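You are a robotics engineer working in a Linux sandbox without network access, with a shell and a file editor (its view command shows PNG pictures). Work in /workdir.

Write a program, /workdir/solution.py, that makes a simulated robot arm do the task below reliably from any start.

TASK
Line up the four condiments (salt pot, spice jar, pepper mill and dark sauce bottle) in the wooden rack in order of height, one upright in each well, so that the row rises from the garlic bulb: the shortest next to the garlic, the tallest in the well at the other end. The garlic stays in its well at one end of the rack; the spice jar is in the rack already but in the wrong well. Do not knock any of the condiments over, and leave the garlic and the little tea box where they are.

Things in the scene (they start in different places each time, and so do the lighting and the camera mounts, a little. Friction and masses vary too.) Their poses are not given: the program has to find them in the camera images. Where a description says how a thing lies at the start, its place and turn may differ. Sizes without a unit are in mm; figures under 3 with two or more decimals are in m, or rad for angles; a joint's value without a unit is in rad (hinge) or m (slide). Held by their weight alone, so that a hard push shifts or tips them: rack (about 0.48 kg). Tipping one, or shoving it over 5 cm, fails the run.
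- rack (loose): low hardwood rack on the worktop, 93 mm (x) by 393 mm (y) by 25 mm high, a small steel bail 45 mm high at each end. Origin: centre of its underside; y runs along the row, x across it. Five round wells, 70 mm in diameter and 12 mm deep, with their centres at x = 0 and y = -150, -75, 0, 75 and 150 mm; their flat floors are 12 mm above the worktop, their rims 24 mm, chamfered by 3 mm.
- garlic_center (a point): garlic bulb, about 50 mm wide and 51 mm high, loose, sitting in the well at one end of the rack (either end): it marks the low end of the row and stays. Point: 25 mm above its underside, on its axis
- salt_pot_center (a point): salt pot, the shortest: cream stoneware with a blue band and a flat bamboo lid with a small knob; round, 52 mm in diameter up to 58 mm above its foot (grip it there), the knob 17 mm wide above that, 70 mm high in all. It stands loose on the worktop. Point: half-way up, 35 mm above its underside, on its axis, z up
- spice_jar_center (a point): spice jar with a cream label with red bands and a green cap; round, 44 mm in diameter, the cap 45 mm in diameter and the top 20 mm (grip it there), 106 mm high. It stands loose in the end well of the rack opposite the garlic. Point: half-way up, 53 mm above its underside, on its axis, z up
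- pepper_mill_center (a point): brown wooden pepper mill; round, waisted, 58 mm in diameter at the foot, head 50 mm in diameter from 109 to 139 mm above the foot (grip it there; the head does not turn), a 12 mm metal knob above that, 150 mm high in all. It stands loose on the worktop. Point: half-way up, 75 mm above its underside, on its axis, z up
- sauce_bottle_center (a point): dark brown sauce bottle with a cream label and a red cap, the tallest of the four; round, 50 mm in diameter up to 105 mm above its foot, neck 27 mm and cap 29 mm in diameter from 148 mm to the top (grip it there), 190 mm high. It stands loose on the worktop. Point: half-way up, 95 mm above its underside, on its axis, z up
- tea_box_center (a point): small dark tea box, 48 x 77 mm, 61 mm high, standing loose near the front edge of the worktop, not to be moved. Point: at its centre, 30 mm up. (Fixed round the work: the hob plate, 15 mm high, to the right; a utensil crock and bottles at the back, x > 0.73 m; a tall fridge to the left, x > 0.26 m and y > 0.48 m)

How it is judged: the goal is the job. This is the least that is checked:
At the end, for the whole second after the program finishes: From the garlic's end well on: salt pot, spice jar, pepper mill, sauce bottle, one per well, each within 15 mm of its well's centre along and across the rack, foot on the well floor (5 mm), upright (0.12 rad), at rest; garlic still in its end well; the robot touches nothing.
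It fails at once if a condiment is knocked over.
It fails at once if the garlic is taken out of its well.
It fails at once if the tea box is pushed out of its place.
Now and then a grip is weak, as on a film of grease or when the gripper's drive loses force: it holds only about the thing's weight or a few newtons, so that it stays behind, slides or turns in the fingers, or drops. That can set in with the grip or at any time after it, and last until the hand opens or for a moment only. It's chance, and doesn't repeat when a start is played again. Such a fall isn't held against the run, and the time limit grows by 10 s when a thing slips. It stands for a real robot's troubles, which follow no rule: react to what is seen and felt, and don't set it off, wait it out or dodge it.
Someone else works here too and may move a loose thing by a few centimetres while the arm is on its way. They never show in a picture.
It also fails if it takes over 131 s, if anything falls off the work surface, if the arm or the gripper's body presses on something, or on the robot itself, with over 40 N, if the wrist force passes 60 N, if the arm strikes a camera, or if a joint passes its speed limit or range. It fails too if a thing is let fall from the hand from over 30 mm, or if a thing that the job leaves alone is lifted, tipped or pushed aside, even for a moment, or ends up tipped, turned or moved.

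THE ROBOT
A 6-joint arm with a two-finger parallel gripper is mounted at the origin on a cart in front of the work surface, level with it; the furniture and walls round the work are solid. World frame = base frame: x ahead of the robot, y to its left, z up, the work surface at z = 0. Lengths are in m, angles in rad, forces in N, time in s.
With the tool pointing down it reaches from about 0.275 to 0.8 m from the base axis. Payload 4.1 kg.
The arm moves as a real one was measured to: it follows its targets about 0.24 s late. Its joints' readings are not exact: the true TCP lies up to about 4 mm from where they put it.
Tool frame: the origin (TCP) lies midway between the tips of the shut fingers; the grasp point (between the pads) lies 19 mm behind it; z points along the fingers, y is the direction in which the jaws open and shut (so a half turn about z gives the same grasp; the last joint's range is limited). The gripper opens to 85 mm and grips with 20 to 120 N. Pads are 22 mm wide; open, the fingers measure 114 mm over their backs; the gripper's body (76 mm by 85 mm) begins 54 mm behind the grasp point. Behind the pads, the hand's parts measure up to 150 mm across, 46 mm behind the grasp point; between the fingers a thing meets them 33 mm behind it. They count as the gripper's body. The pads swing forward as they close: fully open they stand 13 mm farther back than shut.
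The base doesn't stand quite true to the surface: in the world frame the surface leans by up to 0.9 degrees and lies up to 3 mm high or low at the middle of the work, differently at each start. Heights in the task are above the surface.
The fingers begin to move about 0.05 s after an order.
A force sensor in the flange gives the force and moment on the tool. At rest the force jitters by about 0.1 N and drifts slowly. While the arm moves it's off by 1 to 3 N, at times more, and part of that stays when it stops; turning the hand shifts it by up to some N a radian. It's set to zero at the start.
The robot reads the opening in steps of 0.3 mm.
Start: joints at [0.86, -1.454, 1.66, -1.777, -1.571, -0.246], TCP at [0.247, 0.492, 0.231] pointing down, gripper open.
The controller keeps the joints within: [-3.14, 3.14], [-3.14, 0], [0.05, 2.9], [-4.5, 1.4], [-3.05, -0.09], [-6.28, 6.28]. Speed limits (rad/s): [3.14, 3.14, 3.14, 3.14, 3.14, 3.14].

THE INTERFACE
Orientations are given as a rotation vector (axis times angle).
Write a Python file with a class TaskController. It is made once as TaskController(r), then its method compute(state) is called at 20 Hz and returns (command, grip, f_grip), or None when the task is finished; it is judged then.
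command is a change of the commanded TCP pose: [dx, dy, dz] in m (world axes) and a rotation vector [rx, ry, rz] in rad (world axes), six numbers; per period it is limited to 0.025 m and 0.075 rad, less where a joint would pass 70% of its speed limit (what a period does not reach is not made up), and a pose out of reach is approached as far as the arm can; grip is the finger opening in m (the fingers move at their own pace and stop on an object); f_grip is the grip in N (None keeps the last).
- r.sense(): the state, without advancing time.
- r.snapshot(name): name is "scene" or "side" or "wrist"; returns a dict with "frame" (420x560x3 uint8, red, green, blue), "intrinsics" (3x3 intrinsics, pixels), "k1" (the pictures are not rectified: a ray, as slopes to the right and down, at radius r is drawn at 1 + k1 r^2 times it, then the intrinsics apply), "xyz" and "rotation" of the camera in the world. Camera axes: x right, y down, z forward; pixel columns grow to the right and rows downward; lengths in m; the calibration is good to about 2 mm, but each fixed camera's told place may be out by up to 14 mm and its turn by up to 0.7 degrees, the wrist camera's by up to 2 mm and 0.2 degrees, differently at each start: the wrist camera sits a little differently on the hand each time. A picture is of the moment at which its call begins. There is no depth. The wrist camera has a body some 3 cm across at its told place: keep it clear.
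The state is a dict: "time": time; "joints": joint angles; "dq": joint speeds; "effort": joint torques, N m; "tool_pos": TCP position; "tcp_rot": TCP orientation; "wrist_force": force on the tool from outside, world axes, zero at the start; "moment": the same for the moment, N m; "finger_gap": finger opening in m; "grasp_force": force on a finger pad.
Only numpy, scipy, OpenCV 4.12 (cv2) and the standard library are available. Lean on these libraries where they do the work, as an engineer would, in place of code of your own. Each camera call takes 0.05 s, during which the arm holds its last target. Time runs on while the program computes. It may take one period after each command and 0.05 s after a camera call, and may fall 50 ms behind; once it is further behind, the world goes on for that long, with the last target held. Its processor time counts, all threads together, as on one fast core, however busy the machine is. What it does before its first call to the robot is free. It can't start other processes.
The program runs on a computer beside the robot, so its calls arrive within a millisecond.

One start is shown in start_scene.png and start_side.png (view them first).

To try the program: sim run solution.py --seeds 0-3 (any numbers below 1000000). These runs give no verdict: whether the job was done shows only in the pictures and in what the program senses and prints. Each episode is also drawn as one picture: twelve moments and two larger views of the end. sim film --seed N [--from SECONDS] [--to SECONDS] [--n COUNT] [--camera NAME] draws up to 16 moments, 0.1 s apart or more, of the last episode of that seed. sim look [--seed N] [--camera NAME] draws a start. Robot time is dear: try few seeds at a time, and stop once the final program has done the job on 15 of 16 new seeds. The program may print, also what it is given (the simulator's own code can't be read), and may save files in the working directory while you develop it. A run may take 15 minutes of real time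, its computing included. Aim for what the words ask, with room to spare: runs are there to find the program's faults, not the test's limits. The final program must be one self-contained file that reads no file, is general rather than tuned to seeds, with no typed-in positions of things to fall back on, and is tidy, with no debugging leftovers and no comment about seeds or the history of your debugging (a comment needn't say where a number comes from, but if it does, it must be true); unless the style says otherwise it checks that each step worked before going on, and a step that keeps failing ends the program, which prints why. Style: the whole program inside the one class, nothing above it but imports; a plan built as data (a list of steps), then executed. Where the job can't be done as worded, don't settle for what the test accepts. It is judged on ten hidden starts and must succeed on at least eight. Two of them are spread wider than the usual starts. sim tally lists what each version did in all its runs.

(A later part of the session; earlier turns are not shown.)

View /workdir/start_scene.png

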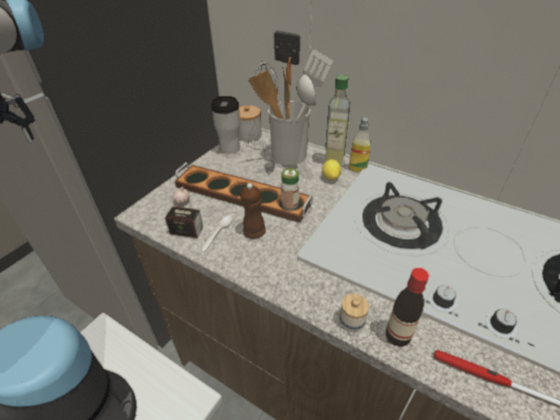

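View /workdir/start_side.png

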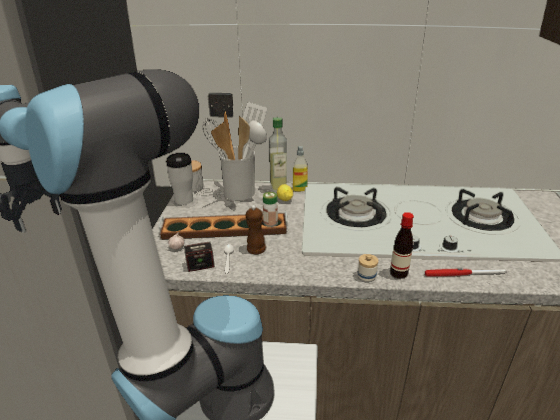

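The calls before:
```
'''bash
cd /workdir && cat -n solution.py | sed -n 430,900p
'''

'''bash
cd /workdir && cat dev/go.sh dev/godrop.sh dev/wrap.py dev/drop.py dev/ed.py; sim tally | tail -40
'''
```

```text
   430	
   431	    def _stand_up(self, thing, views):
   432	        """Grip a fallen thing by its top with a slanted hand, swing it upright and stand it down."""
   433	        gap = self._gap_for(thing)
   434	        places = self._slanted_grasps(thing)
   435	        room = self._clearance(places, thing, gap)
   436	        choice = np.argmax(np.minimum(room, 0.01) - 1e-4 * np.arange(len(room)))
   437	        if room[choice] < self.LEAST_ROOM:
   438	            raise self.StepFailed("it has fallen where the hand has no room")
   439	        self.opening = gap
   440	        yield from self._travel((*places[choice, :2], self.TRAVEL_Z, *places[choice, 3:]))
   441	        yield from self._descend(places[choice] + [0, 0, 0.06, 0, 0])
   442	        thing.pose = self._fit_fallen(thing, [*views, self._look()], thing.pose).pose
   443	        place = self._slanted_grasps(thing)[choice]
   444	        place[3] = np.unwrap([self.hand[3], place[3]])[1]
   445	        yield from self._move([(*place[:2], place[2] + 0.04, *place[3:]), place], speed=0.08, guard=15)
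   446	        yield from self._close(thing, self.SLANTED_GRIP_FORCE)
   447	        yield from self._move(self._swing(thing), speed=0.1, turn_rate=0.7)
   448	        yield from self._put_aside()
   449	        yield from self._release()
   450	
   451	    def _fit_fallen(self, thing, views, pose):
   452	        """The best fit from starts at several heights and slopes, since it may rest on the rack or dip into a well."""
   453	        middle = self._apply(pose, np.array([0, 0, thing.height / 2]))
   454	        across = np.cross(pose[:3, 2], (0, 0, 1))
   455	        sight = middle - views[-1].eye
   456	        fits = [self._fit(thing.fallen, views, pose, self.FALLEN)]
   457	        for support, slope in itertools.product((0.002, 0.022), (-0.2, 0, 0.2)):
   458	            rise = self._level(middle) + support + thing.bulk[0][0] - middle[2]
   459	            turn = across * (slope - np.arcsin(pose[2, 2]))
   460	            start = self._pose(middle + sight * rise / sight[2], turn) @ self._pose(-middle, (0, 0, 0)) @ pose
   461	            fits.append(self._fit(thing.fallen, views, start, self.FALLEN))
   462	        return max(fits, key=lambda fit: fit.count * fit.share)
   463	
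   464	    def _grip_point(self, thing):
   465	        return self._apply(thing.pose, np.array([0, 0, thing.grip + self.PAD]))
   466	
   467	    def _slanted_grasps(self, thing):
   468	        """Hand places that lean towards a fallen thing's top, with the jaws across it; the best first."""
   469	        axis = thing.pose[:3, 2]
   470	        places = []
   471	        for slant, side in itertools.product((0.8, 0.55), (1, -1)):
   472	            slant = min(slant, np.arccos(axis[2]))
   473	            place = np.array([0, 0, 0, np.arctan2(-side * axis[1], -side * axis[0]), side * slant])
   474	            place[:3] = self._grip_point(thing) + (0, 0, 0.004) + self.PAD * self._hand_pose(place)[:3, 2]
   475	            places.append(place)
   476	        return np.array(places)
   477	
   478	    def _swing(self, thing):
   479	        """Hand places that lift the held thing and turn it upright about its gripped point, as low as is clear."""
   480	        top = self._grip_point(thing)
   481	        places = []
   482	        for pitch in np.linspace(self.hand[4], self._hand_for(top, self.hand[3])[4], 10):
   483	            pose = self._hand_pose([0, 0, 0, self.hand[3], pitch]) @ self.in_hand
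   484	            lowest = pose[2, 3] - thing.bulk[0][0] * np.linalg.norm(pose[:2, 2])
   485	            xy = top[:2] - self._apply(pose, np.array([0, 0, thing.grip + self.PAD]))[:2]
   486	            places.append((*xy, self._level(top) - lowest, self.hand[3], pitch))
   487	        for forward, height in itertools.product((0, 0.07, 0.14), (0.045, *self.CARRY_HEIGHTS[1:])):
   488	            lifted = np.array(places) + [0, 0, height, 0, 0]
   489	            swing = np.vstack([np.linspace(lifted[0], lifted[0] - [forward, 0, 0, 0, 0], 6), lifted - [forward, 0, 0, 0, 0]])
   490	            if min(self._clearance(swing, thing, thing.width, loaded).min() for loaded in (False, True)) > 0.003:
   491	                return swing
   492	        raise self.StepFailed("there is no room to turn it upright")
   493	
   494	    # ---- Clearance ----
   495	
   496	    def _obstacles(self, without):
   497	        """Everything else on the worktop as upright cylinders: rows of (x, y, radius, top)."""
   498	        bulks = [(self.rack, (0, y), 0.048, 0.024) for y in np.linspace(-0.16, 0.16, 9)]
   499	        bulks += [(self.rack, (x, y), 0.015, 0.045) for x in (-0.02, 0.02) for y in (-0.198, 0.198)]
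   500	        bulks += [(self.rack, self.row[0, :2], 0.028, 0.063)]
   501	        bulks += [(self.tea_box, (0, y), 0.036, 0.061) for y in (-0.017, 0.017)]
   502	        bulks += [(thing, (0, 0), *bulk) for thing in self.things.values() if thing is not without for bulk in thing.bulk]
   503	        rows = []
   504	        for thing, (x, y), radius, top in bulks:
   505	            x, y, z = self._apply(thing.pose, np.array([x, y, 0]))
   506	            rows.append((x, y, radius, z + top))
   507	        return np.array(rows)
   508	
   509	    def _hob_distance(self, points):
   510	        return np.maximum(self.HOB_CORNER[0] - points[..., 0], points[..., 1] - self.HOB_CORNER[1])
   511	
   512	    def _clearance(self, places, thing, gap, loaded=False):
   513	        """Least distance to anything but the thing from the hand or, if loaded, from the upright thing in it."""
   514	        # Balls in the tool frame, (x, y, z, radius): body, wrist, camera and its bracket, pads and their links.
   515	        balls = [(0, 0, -0.115, 0.042), (0, 0, -0.15, 0.04), (0, 0, -0.185, 0.04), (0, 0, -0.27, 0.06),
   516	                 (0.067, 0.016, -0.144, 0.024), (0.04, 0.008, -0.158, 0.028)]
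   517	        for side in (-1, 1):
   518	            balls += [(0, side * (gap / 2 + 0.005), -0.015, 0.013), (0, side * (gap / 2 + 0.012), -0.061, 0.021),
   519	                      (0, side * 0.052, -0.097, 0.018)]
   520	        if loaded:
   521	            balls = [(*self._apply(self.in_hand, np.array([0, 0, thing.bulk[0][0]])), thing.bulk[0][0])]
   522	        x, y, z, yaw, pitch = places.reshape(-1, 5).T
   523	        obstacles = self._obstacles(thing)
   524	        spatulas = cKDTree(np.vstack([np.linspace(*edge, 15) for edge in self.SPATULAS]))
   525	        least = np.full(len(x), 1.0)
   526	        for dx, dy, dz, radius in balls:
   527	            ahead = dx * np.cos(pitch) + dz * np.sin(pitch)
   528	            underside = z + dx * np.sin(pitch) - dz * np.cos(pitch) - radius
   529	            px, py = x + ahead * np.cos(yaw) + dy * np.sin(yaw), y + ahead * np.sin(yaw) - dy * np.cos(yaw)
   530	            for ox, oy, obstacle_radius, top in obstacles[obstacles[:, 3] > underside.min() - 0.015]:
   531	                beside = np.sqrt((px - ox) ** 2 + (py - oy) ** 2) - radius - obstacle_radius
   532	                least = np.minimum(least, np.maximum(beside, 2 * (underside - top)))
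   533	            if px.max() > self.BACK - 0.08:
   534	                least = np.minimum(least, spatulas.query(np.column_stack([px, py, underside + radius]))[0] - radius - 0.003)
   535	            # A slanted hand must also keep off the things at the back, the fridge and the robot's own base.
   536	            back = self.BACK + 0.04 * (underside + 2 * radius < 0.2)
   537	            bounds = np.min([back - px - radius, self.LEFT - py - radius, np.hypot(px, py) - 0.27], axis=0)
   538	            least = np.where(np.abs(pitch) > 0.4, np.minimum(least, bounds), least)
   539	        return least.reshape(places.shape[:-1])
   540	
   541	    def _room_round(self, thing, foot, yaws):
   542	        """For each yaw, the room that the open hand has as it passes up or down round the thing at a point."""
   543	        heights = np.linspace(thing.grip, thing.height + 0.02, 4)
   544	        places = np.array([[(*foot[:2], foot[2] + height, yaw, 0) for height in heights] for yaw in yaws])
   545	        return self._clearance(places, thing, self.opening if self.held is None else self._gap_for(thing)).min(axis=1)
   546	
   547	    def _best_yaw(self, thing, foot, preferred, enough):
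   548	        """The yaw nearest to the preferred one that leaves the hand enough room round the thing, else the roomiest."""
   549	        yaws = preferred + np.arange(-18, 19) * np.pi / 18
   550	        yaws = yaws[np.abs(yaws) < 3.6]
   551	        room = self._room_round(thing, foot, yaws)
   552	        best = np.argmax(np.minimum(room, enough) - 0.003 * np.abs(yaws - preferred))
   553	        if room[best] < self.LEAST_ROOM:
   554	            raise self.StepFailed("there is no room for the hand")
   555	        return yaws[best]
   556	
   557	    def _gap_for(self, thing):
   558	        return min(thing.width + 0.028, self.OPEN)
   559	
   560	    def _route(self, spot, yaw):
   561	        """The lowest, then shortest and roomiest, Bezier curve for the held thing from here to above a spot."""
   562	        t = np.linspace(0, 1, 25)[:, None]
   563	        start, goal = self.hand, self._hand_for(spot, yaw)
   564	        firsts = start[:2] + np.vstack([self._ring(r, 0, 8)[:, :2] for r in (0.06, 0.16)] + [(goal - start)[:2] / 3])
   565	        seconds = goal[:2] + np.vstack([self._ring(r, 0, 12)[:, :2] for r in (0.09, 0.2)] + [(start - goal)[:2] / 3])
   566	        curves = ((1 - t) ** 3 * start[:2] + 3 * t * (1 - t) ** 2 * firsts[:, None, None]
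   567	                  + 3 * t ** 2 * (1 - t) * seconds[:, None] + t ** 3 * goal[:2]).reshape(-1, len(t), 2)
   568	        front, back = min(start[0], goal[0], 0.41) - 0.003, max(start[0], goal[0]) + 0.01
   569	        curves = curves[(curves[..., 0].min(axis=1) > front) & (curves[..., 0].max(axis=1) < back)]
   570	        # Passing over the hob's edge costs extra: a thing that dropped there would topple.
   571	        length = np.linalg.norm(np.diff(curves, axis=1), axis=2).sum(axis=1) + 10 * np.maximum(0.03 - self._hob_distance(curves), 0).mean(axis=1)
   572	        routes = np.zeros((len(curves), len(t), 5))
   573	        routes[..., :2] = curves
   574	        routes[..., 3] = np.interp(t[:, 0], (0.05, 0.6), (start[3], goal[3]))
   575	        routes[..., 4] = goal[4]
   576	        for height in self.carry_heights:
   577	            routes[..., 2] = goal[2] - spot[2] + self.rack.pose[2, 3] + height
   578	            room = np.minimum(*(self._clearance(routes, self.held, self.held.width, loaded) for loaded in (False, True)))
   579	            wanted = min(0.012, room[0, 0] - 0.003, room[0, -1] - 0.003)
   580	            cost = length + 10 * np.maximum(0.02 - room, 0).mean(axis=1) + 5 * np.maximum(0.02 - room.min(axis=1), 0)
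   581	            cost[room.min(axis=1) < max(wanted, self.LEAST_ROOM)] = np.inf
   582	            if np.isfinite(cost.min()):
   583	                return routes[cost.argmin()]
   584	        raise self.StepFailed("there is no clear route")
   585	
   586	    # ---- Motion ----
   587	
   588	    def _hand_pose(self, hand):
   589	        return self._pose(hand[:3], (0, 0, hand[3])) @ self._pose((0, 0, 0), (np.pi, 0, 0)) @ self._pose((0, 0, 0), (0, hand[4], 0))
   590	
   591	    def _tool_pose(self):
   592	        return self._pose(self.state["tool_pos"], self.state["tcp_rot"])
   593	
   594	    def _shifted(self, z):
   595	        return self.hand + [0, 0, z, 0, 0]
   596	
   597	    def _command(self, hand):
   598	        """The command that takes the commanded pose towards a hand place, within one period's limits."""
   599	        self.hand = np.array(hand, float)
   600	        target = self._hand_pose(self.hand)
   601	        shift = target[:3, 3] - self.commanded[:3, 3]
   602	        turn = cv2.Rodrigues(target[:3, :3] @ self.commanded[:3, :3].T)[0].ravel()
   603	        step = np.r_[shift, turn] / max(1, np.linalg.norm(shift) / 0.0245, np.linalg.norm(turn) / 0.073)
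   604	        self.commanded = self._pose(self.commanded[:3, 3] + step[:3], step[3:]) @ self._pose((0, 0, 0), cv2.Rodrigues(self.commanded[:3, :3])[0].ravel())
   605	        return step, self.opening, self.force
   606	
   607	    def _move(self, places, speed=0.3, turn_rate=1.2, tolerance=0.001, guard=22, watch=False):
   608	        """Follow hand places smoothly and settle; stops if the wrist force changes by more than the guard."""
   609	        path = np.vstack([self.hand, places])
   610	        legs = np.diff(path, axis=0)
   611	        turn_rate = min(turn_rate, 0.5) if watch else turn_rate
   612	        arc = np.r_[0, np.cumsum(np.maximum(np.linalg.norm(legs[:, :3], axis=1) / speed,
   613	                                            np.linalg.norm(legs[:, 3:], axis=1) / turn_rate) + 1e-9)]
   614	        tick = self.PERIOD * (2 if watch else 1)
   615	        ramp = min(0.45, max(np.sqrt(arc[-1] * 0.45), 0.2))
   616	        cruise = np.ones(int(np.ceil(max(arc[-1], ramp) / tick)))
   617	        rate = np.r_[np.convolve(cruise, np.ones(round(ramp / tick))), 0]
   618	        # Leading the target by part of the arm's lag shortens the settling.
   619	        progress = np.minimum((np.cumsum(rate) + rate * 0.1 / tick) / rate.sum(), 1.0) * arc[-1]
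   620	        force = self.state["wrist_force"]
   621	        for count, at in enumerate(np.r_[progress, np.full(30, arc[-1])]):
   622	            yield self._command([np.interp(at, arc, column) for column in path.T])
   623	            if np.linalg.norm(self.state["wrist_force"] - force) > guard:
   624	                yield from self._halt()
   625	                raise self.StepFailed("the hand met something")
   626	            if watch:
   627	                self._watch_grip()
   628	            settled = np.linalg.norm(self.state["tool_pos"] - path[-1, :3]) < tolerance and np.abs(self.state["dq"]).max() < 30 * tolerance
   629	            if count >= len(progress) - 1 and settled:
   630	                return
   631	        self.commanded = self._tool_pose()
   632	        yield from self._halt()
   633	        raise self.StepFailed("the arm did not get to its target")
   634	
   635	    def _drawn_forward(self, place):
   636	        """The place, drawn far enough forward for the raised hand to turn clear of the utensils at the back."""
   637	        reach = 0.17 if abs(place[4]) > 0.4 else 0.095
   638	        return np.r_[min(place[0], self.BACK - reach), place[1:]]
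   639	
   640	    def _sidestep(self, place):
   641	        """Two places that lead from a low one, up and then forward, out from under the utensils; none if not needed."""
   642	        forward = self._drawn_forward(place)
   643	        if place[0] - forward[0] < 0.003:
   644	            return []
   645	        lifts = np.arange(0, max(self.TRAVEL_Z - place[2], 0) + 0.005, 0.01)
   646	        steps = np.linspace(place, forward, 6) + np.outer(lifts, [0, 0, 1, 0, 0])[:, None]
< truncated lines 218-243 >
...ere the arm is."""
   673	        place = np.r_[self.state["tool_pos"], self.hand[3:]]
   674	        for _ in range(4):
   675	            yield self._command(place)
   676	
   677	    def _fingers(self, opening):
   678	        """Open or close, and wait for the fingers to stop."""
   679	        self.opening = opening
   680	        gaps = []
   681	        while len(gaps) < 40 and (len(gaps) < 6 or np.ptp(gaps[-3:]) > 0.0004):
   682	            yield self._command(self.hand)
   683	            gaps.append(self.state["finger_gap"])
   684	
   685	    # ---- Seeing ----
   686	
   687	    def _build_models(self):
   688	        """Give each thing convex parts to fit, and probe points (colour, weight, points) to search with."""
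   689	        self.things = {}
   690	        for name, spec in self.CONDIMENTS.items():
   691	            parts, probes, side_probes = [], [], []
   692	            for colour, around, profile in spec["parts"] + spec.get("flank", []):
   693	                profile = np.array(profile) / 1000
   694	                parts.append((colour, around, np.vstack([self._ring(r, z) for z, r in profile])))
   695	                z, r = profile[len(profile) // 2]
   696	                if z > 0.05 and len(parts) <= len(spec["parts"]):
   697	                    probes += [(colour, 1, self._ring(0.8 * r, z, 8)),
   698	                               (around or colour, 1 if around else -1, self._ring(r + 0.009, z, 8))]
   699	                if around is None:
   700	                    # A fallen thing is searched for with its x axis pointing down.
   701	                    z = profile[:, 0].mean() + np.ptp(profile[:, 0]) * np.array([-0.25, 0.25])
   702	                    side_probes += [(colour, 1, self._box((-0.75 * r,), (-0.6 * r, 0, 0.6 * r), z)),
   703	                                    (colour, -0.5, self._box((0,), (-r - 0.009, r + 0.009), z))]
   704	            thing = SimpleNamespace(**{**spec, "parts": parts[:len(spec["parts"])]}, name=name, probes=probes, pose=None)
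   705	            thing.fallen = SimpleNamespace(name=name, parts=parts, probes=side_probes, pose=None)
   706	            self.things[name] = thing
   707	        self.rack = SimpleNamespace(
   708	            name="rack", pose=None,
   709	            parts=[("wood", None, self._box((-0.046, 0.046), (-0.196, 0.196), (0, 0.025)))]
   710	            + [("felt", "wood", well + self._ring(0.0335, 0)) for well in self.WELLS],
   711	            probes=[("wood", 1, self._box((-0.041, 0.041), np.linspace(-0.185, 0.185, 7), (0.024,))),
   712	                    ("felt", 1, np.vstack([well + self._ring(0.028, 0.004, 3) for well in self.WELLS])),
   713	                    ("wood", -1, self._box((-0.04, 0.04), (-0.22, 0.22), (0.02,)))])
   714	        self.tea_box = SimpleNamespace(
   715	            name="tea box", pose=None,
   716	            parts=[("dim", None, self._box((-0.021, 0.021), (-0.036, 0.036), (0, 0.061)))],
   717	            probes=[("dim", 1, self._box((-0.014, 0.014), (-0.029, -0.015, 0.015, 0.029), (0.061,))),
   718	                    ("pale", 0.5, self._box((-0.005, 0, 0.005), (-0.012, 0, 0.012), (0.061,))),
   719	                    ("dim", -1, self._ring(1, 0.061, 12) * (0.036, 0.053, 1))])
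   720	
   721	    def _turns(self, yaws):
   722	        return [self._pose((0, 0, 0), (0, 0, yaw))[:3, :3] for yaw in yaws]
   723	
   724	    @staticmethod
   725	    def _ring(radius, z, count=36):
   726	        angle = np.linspace(0, 2 * np.pi, count, endpoint=False)
   727	        return np.column_stack([radius * np.cos(angle), radius * np.sin(angle), np.full(count, z)])
   728	
   729	    @staticmethod
   730	    def _box(*coordinates):
   731	        return np.array(list(itertools.product(*coordinates)), float)
   732	
   733	    def _grid(self, area, step, z):
   734	        return self._box(np.arange(*area[0], step), np.arange(*area[1], step), (z,))
   735	
   736	    @staticmethod
   737	    def _pose(position, rotvec):
   738	        pose = np.eye(4)
   739	        pose[:3, :3], pose[:3, 3] = cv2.Rodrigues(np.array(rotvec, float))[0], position
   740	        return pose
   741	
   742	    @staticmethod
   743	    def _apply(pose, points):
   744	        return points @ pose[:3, :3].T + pose[:3, 3]
   745	
   746	    @staticmethod
   747	    def _sample(image, pixels):
   748	        return cv2.remap(image, pixels.astype(np.float32), None, cv2.INTER_LINEAR)
   749	
   750	    def _project(self, view, points):
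   751	        local = self._apply(view.to_camera, points)
   752	        slope = local[..., :2] / np.maximum(local[..., 2:], 0.01)
   753	        radius2 = np.minimum(slope[..., :1] ** 2 + slope[..., 1:] ** 2, 2.0)
   754	        return slope * (1 + view.k1 * radius2) * np.diag(view.intrinsics)[:2] + view.intrinsics[:2, 2]
   755	
   756	    def _blank(self, view, mask, points):
   757	        """Mark what the convex hull of some world points covers as hidden."""
   758	        hull = cv2.convexHull(self._project(view, points).astype(np.int32))
   759	        cv2.fillConvexPoly(mask, hull, 0)
   760	        cv2.polylines(mask, [hull], True, 0, 3)
   761	
   762	    def _look(self):
   763	        """Take a wrist picture, balance it on the speckled grey worktop, class its colours and mask the hand."""
   764	        self.state = self.robot.sense()
   765	        shot = self.robot.snapshot("wrist")
   766	        rgb = cv2.GaussianBlur(shot["frame"].astype(np.float32), (0, 0), 0.8)
   767	        black = 0.8 * float(np.percentile(rgb[::4, ::4], 1))
   768	        patches = cv2.resize(rgb, None, fx=0.1, fy=0.1, interpolation=cv2.INTER_AREA)
   769	        speckle = cv2.resize(cv2.absdiff(rgb[..., 1], cv2.blur(rgb[..., 1], (9, 9))), None, fx=0.1, fy=0.1, interpolation=cv2.INTER_AREA)
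   770	        level = patches.mean(axis=2)
   771	        worktop = patches[(cv2.erode(speckle, np.ones((3, 3))) > 0.012 * level) & (np.ptp(patches, axis=2) < 0.35 * level) & (level > 50)]
   772	        if len(worktop) > 100:
   773	            self.white = np.percentile(worktop, 75, axis=0)
   774	        rgb = cv2.transform(np.maximum(rgb - black, 0), np.diag(1 / (self.white - black)))
   775	        hsv = cv2.cvtColor(rgb, cv2.COLOR_RGB2HSV)
   776	        hsv[..., 0] -= 360 * (hsv[..., 0] > 320)
   777	        view = SimpleNamespace(
   778	            rgb=rgb, intrinsics=shot["intrinsics"], k1=shot["k1"], eye=np.array(shot["xyz"]), tool=self._tool_pose(),
   779	            to_camera=np.linalg.inv(self._pose(shot["xyz"], shot["rotation"])), clear=np.full(rgb.shape[:2], 255, np.uint8),
   780	            colour={name: cv2.inRange(hsv, *zip(*spans)) for name, spans in self.COLOURS.items()})
   781	        view.colour["felt"] |= view.colour["dark"]
   782	        view.clear[-18:] = 0
   783	        view.framed = view.clear.copy()
   784	        half = self.state["finger_gap"] / 2
   785	        tip = -0.013 * (half / 0.0425) ** 2
   786	        for side in (-1, 1):
   787	            pad = self._box((-0.011, 0.011), (side * (half - 0.002), side * (half + 0.011)), (tip - 0.04, tip))
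   788	            links = np.vstack([self._box((-0.017, 0.017), (side * half, side * (half + 0.026)), (tip - 0.04,)),
   789	                               self._box((-0.017, 0.017), (side * 0.016, side * 0.07), (-0.078,))])
   790	            for points in (pad, links):
   791	                self._blank(view, view.clear, self._apply(view.tool, points))
   792	        return view
   793	
   794	    def _unhidden(self, view, thing):
   795	        """The view's clear area, less the condiments that stand in front of the thing."""
   796	        if self.held and thing.name == self.held.name:
   797	            return view.framed
   798	        clear = view.clear.copy()
   799	        for other in self.things.values():
   800	            pose = view.tool @ self.in_hand if other is self.held else other.pose
   801	            if other.name == thing.name or pose is None:
   802	                continue
   803	            if thing.name in self.things and thing.pose is not None and other is not self.held:
   804	                if np.linalg.norm(pose[:2, 3] - view.eye[:2]) > np.linalg.norm(thing.pose[:2, 3] - view.eye[:2]):
   805	                    continue
   806	            for radius, top in other.bulk:
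   807	                self._blank(view, clear, self._apply(pose, np.vstack([self._ring(radius, z, 12) for z in (0, top)])))
   808	        return clear
   809	
   810	    def _outline(self, view, pose, colour, points):
   811	        """Points along a convex part's outline in the picture, with their pixels and outward normals."""
   812	        if colour == "felt":
   813	            # The near side of a well's floor is hidden, so there the outline is the rim's.
   814	            outward = (points - points.mean(axis=0)) @ pose[:3, :3].T
   815	            near = ((view.eye - self._apply(pose, points)) * outward).sum(axis=1) > 0
   816	            points = points + np.outer(near, [0, 0, 0.009])
   817	        pixels = self._project(view, self._apply(pose, points))
   818	        hull = cv2.convexHull(pixels.astype(np.float32), returnPoints=False).ravel()
   819	        hull = np.append(hull, hull[0])
   820	        arc = np.r_[0, np.cumsum(np.linalg.norm(np.diff(pixels[hull], axis=0), axis=1))]
   821	        at = np.linspace(0, arc[-1], int(np.clip(arc[-1] / 5, 16, 120)), endpoint=False)
   822	        points = np.column_stack([np.interp(at, arc, column) for column in points[hull].T])
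   823	        pixels = self._project(view, self._apply(pose, points))
   824	        tangents = np.roll(pixels, -1, axis=0) - np.roll(pixels, 1, axis=0)
   825	        return points, pixels, tangents[:, ::-1] * [1, -1] / (np.linalg.norm(tangents, axis=1, keepdims=True) + 1e-9)
   826	
   827	    def _edges(self, view, clear, thing, pose, reach):
   828	        """Match the visible outline to colour edges: rows of (point, pixel found, normal, offset or NaN)."""
   829	        clear = clear.copy()
   830	        steps = np.arange(-reach - 3, reach + 4)
   831	        rows = [np.empty((0, 8))]
   832	        for colour, around, shape in thing.parts:
   833	            points, pixels, normals = self._outline(view, pose, colour, shape)
   834	            lines = pixels[:, None] + normals[:, None] * steps[:, None]
   835	            visible = self._sample(clear, lines) > 250
   836	            seen = visible[:, reach:reach + 7].all(axis=1)
   837	            if thing is not self.rack and around is None:
   838	                self._blank(view, clear, self._apply(pose, shape))
   839	            if not seen.any():
   840	                continue
   841	            points, pixels, normals, lines, visible = (a[seen] for a in (points, pixels, normals, lines, visible))
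   842	            inside = self._sample(view.colour[colour], lines) / 255
   843	            outside = visible * (self._sample(view.colour[around], lines) / 255 if around else 1 - inside)
   844	            inside, outside = (inside[:, :-6] + inside[:, 1:-5]) / 2, (outside[:, 5:-1] + outside[:, 6:]) / 2
   845	            rgb = np.sqrt(self._sample(view.rgb, lines))
   846	            if thing is not self.rack and around is None:
   847	                # Against a background of the same class, a plain step in colour counts for a little less.
   848	                stepped = np.linalg.norm(rgb[:, 5:-1] - rgb[:, 1:-5], axis=2) > 0.15
   849	                outside = np.maximum(outside, 0.6 * stepped * visible[:, 6:])
   850	            match = inside * outside
   851	            slope = np.linalg.norm(rgb[:, 2:] - rgb[:, :-2], axis=2)
   852	            best = np.argmax(match * slope[:, 2:-2] * (1 - 0.4 * np.abs(steps[3:-3]) / reach), axis=1)
   853	            index = np.arange(len(best))
   854	            before, peak, after = (slope[index, best + k] for k in (1, 2, 3))
   855	            offset = best - reach + np.clip((after - before) / np.maximum(4 * peak - 2 * before - 2 * after, 1e-6), -1, 1)
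   856	            offset[match[index, best] < 0.4] = np.nan
   857	            rows.append(np.column_stack([points, pixels + normals * offset[:, None], normals, offset]))
   858	        return np.vstack(rows)
   859	
   860	    def _fit(self, thing, views, start, spread, reaches=(10, 5, 3)):
   861	        """Refine a pose on the outline's edges, and say how much of the outline bears it out."""
   862	        masks = [self._unhidden(view, thing) for view in views]
   863	        pivot = self._apply(start, thing.parts[0][2].mean(axis=0))
   864	
   865	        def posed(x):
   866	            change = self._pose((0, 0, 0), x[3:] * spread[3:])
   867	            change[:3, 3] = pivot + x[:3] * spread[:3] - change[:3, :3] @ pivot
   868	            return change @ start
   869	
   870	        def edges(x, reach):
   871	            return [self._edges(view, mask, thing, posed(x), reach) for view, mask in zip(views, masks)]
   872	
   873	        def residuals(x, found, reach):
   874	            pose = posed(x)
   875	            misses = np.concatenate([((self._project(view, self._apply(pose, e[:, :3])) - e[:, 3:5]) * e[:, 5:7]).sum(axis=1)
   876	                                     for view, e in zip(views, found)])
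   877	            return np.r_[0.5 * misses / (1 + (4 * misses / reach) ** 2) ** 0.3, x]
   878	
   879	        x = np.zeros(6)
   880	        for reach in reaches:
   881	            found = [e[np.isfinite(e[:, 7])] for e in edges(x, reach)]
   882	            x = least_squares(residuals, x, args=(found, reach), method="lm", max_nfev=40, ftol=1e-3).x
   883	        offsets = np.vstack(edges(x, 4))[:, 7]
   884	        count = int((np.abs(offsets) < 2.5).sum())
   885	        share = count / max(len(offsets), 1)
   886	        if thing is self.things["spice jar"]:
   887	            # A green well floor can pass for the cap's outline, but it has no pale logo.
   888	            logo = np.vstack([self._ring(radius, thing.height, 12) for radius in (0.005, 0.009, 0.013)])
   889	            share *= 1 if self._shows(views, self._apply(posed(x), logo), "pale", 0.12) else 0.4
   890	        return SimpleNamespace(pose=posed(x), visible=len(offsets), count=count, share=share, good=count >= 18 and share > 0.5)
   891	
   892	    def _find(self, thing, views, positions, turns, spread, tries=3):
   893	        """Score poses by the colours at the thing's probe points, fit the best few and return the best fit."""
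   894	        masks = [self._unhidden(view, thing) for view in views]
   895	        scores = np.zeros((len(turns), len(positions)))
   896	        for k, turn in enumerate(turns):
   897	            for colour, weight, points in thing.probes:
   898	                hits = seen = 0
   899	                for view, mask in zip(views, masks):
   900	                    pixels = self._project(view, positions[:, None] + points @ turn.T)
```

```text
cd /workdir; cat solution.py dev/wrap.py > dev/logged.py; sim run dev/logged.py --seeds $1
cd /workdir; cat solution.py dev/wrap.py dev/drop.py > dev/dropped.py; [ -n "$2" ] && echo "TaskController.WHICH=$2" >> dev/dropped.py; sim run dev/dropped.py --seeds $1

import pickle, time as _time, os as _os
_Base=TaskController
class _R:
    def __init__(s,r,o): s.r=r; s.o=o
    def sense(s): return s.r.sense()
    def snapshot(s,n):
        d=s.r.snapshot(n); s.o.shots.append(dict(shot={**d,'frame':cv2.imencode('.jpg',d['frame'],[cv2.IMWRITE_JPEG_QUALITY,80 if s.o.held else 95,cv2.IMWRITE_JPEG_SAMPLING_FACTOR,cv2.IMWRITE_JPEG_SAMPLING_FACTOR_444])[1]},state=s.o.state,held=s.o.held and s.o.held.name,fits=[])); return d
class TaskController(_Base):
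    def __init__(s,r):
        np.set_printoptions(suppress=True,precision=3);s.shots=[];s.ticks=[];s.depth=0;s.lines=[]
        super().__init__(_R(r,s)); s.tag=_os.urandom(3).hex(); print('log',s.tag)
    def say(s,*a): s.lines.append('%.2f '%s.state['time']+' '.join(map(str,a)))
    def dump(s):
        with open('/workdir/dev/logs/%s.pkl'%s.tag,'wb') as f: pickle.dump(dict(shots=s.shots,ticks=s.ticks,lines=s.lines),f)
    def compute(s,st):
        try: c=super().compute(st)
        except Exception:
            s.dump(); raise
        s.ticks.append((st,s.hand.copy(),s.held and s.held.name))
        if c is None or (st['time']>130 and not hasattr(s,'dumped')): s.dumped=1; s.dump()
        return c
    def _fit(s,thing,views,start,spread,**k):
        f=super()._fit(thing,views,start,spread,**k)
        if f.visible>10:
            s.shots[-1]['fits'].append((thing.name+('' if hasattr(thing,'bulk') or thing.name not in s.things else '*'),f.pose,f.share,f.count))
            T=np.linalg.inv(views[0].tool)@f.pose
            s.say('#%d'%(len(s.shots)-1),'HELD' if (s.held and thing.name==s.held.name) else 'fit',thing.name,((T if (s.held and thing.name==s.held.name) else f.pose)[:3,3]*1e3).round(1),(T if (s.held and thing.name==s.held.name) else f.pose)[:2,2].round(3),'d',((f.pose-start)[:3,3]*1e3).round(1),'%.2f %d'%(f.share,f.count),
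               *(['gap %.1f gf %.1f'%(s.state['finger_gap']*1e3,s.state['grasp_force']),s.state['wrist_force'].round(1),(s.state['tool_pos']*1e3).round()] if (s.held and thing.name==s.held.name) else []))
        return f
    def _route(s,*a):
        r=super()._route(*a); s.say('ROUTE',r[[0,6,12,18,24],:4].round(3).tolist(),'room',s._clearance(r,s.held,s.held.width,True).min().round(3),s._clearance(r,s.held,s.held.width).min().round(3)); return r
    def _stand_on(s,spot,yaw):
        g=s._hand_for(spot,yaw); r=yield from super()._stand_on(spot,yaw); m='stand %s %s hand %+.1f foot %+.1f'%(s.held.name,r,(s.hand[2]-g[2])*1e3,(s.held.pose[2,3]-spot[2])*1e3); s.say(m,spot,s.state['wrist_force'].round(1)); print('  %.1f'%s.state['time'],m); return r
    def _seated(s,thing,well,views):
        r=super()._seated(thing,well,views); p=s.shots[-1]['fits'][-1] if s.shots[-1]['fits'] else None
        if p and np.linalg.norm(p[1][:3,3]-s._well(well))<.04: print('  %.1f seated'%s.state['time'],thing.name,r,((p[1][:3,3]-s._well(well))*1e3).round(1),p[1][:2,2].round(2),'%.2f %d'%p[2:])
        return r

_L=TaskController
class TaskController(_L):
    """Test only: lets each thing go once in mid-carry."""
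    WHICH=None
    def __init__(s,r):
        super().__init__(r); s.rng=np.random.default_rng(); s.done=set(); s.at=None
    def _route(s,spot,yaw):
        r=super()._route(spot,yaw)
        if s.held.name not in s.done and (s.WHICH is None or s.held.name in s.WHICH):
            s.done.add(s.held.name); s.at=s.state['time']+1.0+s.rng.uniform(0,1)*(np.linalg.norm(r[-1,:2]-r[0,:2])/.15+.6)
        return r
    def compute(s,st):
        c=super().compute(st)
        if c is not None and s.at and st['time']>s.at:
            if not hasattr(s,'g') or s.g is None: s.g=st['finger_gap']; print('  %.1f DROP'%st['time'],s.held and s.held.name,st['tool_pos'])
            if st['time']<s.at+.5: return c[0],max(c[1],s.g+.003),c[2]
            s.at=s.g=None
        return c
    def _watch_grip(s):
        if s.at and s.state['time']>s.at and s.held.name=='sauce bottle': s._look(); return
        super()._watch_grip()
class Ed:
    def __init__(s,f='/workdir/solution.py'): s.f=f; s.s=open(f).read()
    def rep(s,a,b):
        assert s.s.count(a)==1,(s.s.count(a),a)
        s.s=s.s.replace(a,b)
    def block(s,start,end,new):
        i=s.s.index(start); j=s.s.index(end,i); s.s=s.s[:i]+new+s.s[j:]
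    def save(s): open(s.f,'w').write(s.s)
versions 1-3: 6 runs
version 4, dev/logged.py: 1 runs, on seeds 0; peak wrist force 13 N, highest fall 0 mm, largest shift of a thing to be left alone 0 mm
version 5, dev/logged.py: 4 runs, on seeds 0-3; peak wrist force 13 N, highest fall 0 mm, largest shift of a thing to be left alone 0 mm
version 6, dev/logged.py: 4 runs, on seeds 0-1,3,5; peak wrist force 19 N, highest fall 0 mm, largest shift of a thing to be left alone 1 mm
version 7, dev/logged.py: 4 runs, on seeds 5-8; peak wrist force 15 N, highest fall 0 mm, largest shift of a thing to be left alone 0 mm
version 8, dev/logged.py: 8 runs, on seeds 9-16; peak wrist force 28 N, highest fall 0 mm, largest shift of a thing to be left alone 0 mm
version 9, dev/dropped.py: 4 runs, on seeds 17-20; peak wrist force 28 N, highest fall 26 mm, largest shift of a thing to be left alone 0 mm
version 10, dev/dropped.py: 4 runs, on seeds 18-21; peak wrist force 35 N, highest fall 27 mm, largest shift of a thing to be left alone 0 mm
version 11, dev/dropped.py: 4 runs, on seeds 22-25; peak wrist force 43 N, highest fall 21 mm, largest shift of a thing to be left alone 4 mm
version 12, dev/p2.py: 1 runs, on seeds 25; peak wrist force 2 N, highest fall 0 mm, largest shift of a thing to be left alone 0 mm
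version 13, dev/logged.py: 1 runs, on seeds 25; peak wrist force 13 N, highest fall 0 mm, largest shift of a thing to be left alone 0 mm
version 14, dev/dropped.py: 2 runs, on seeds 24-25; peak wrist force 4 N, highest fall 18 mm, largest shift of a thing to be left alone 2 mm
version 15, dev/dropped.py: 2 runs, on seeds 24,26; peak wrist force 52 N, highest fall 16 mm, largest shift of a thing to be left alone 24 mm
The program as it stands hasn't run.
```

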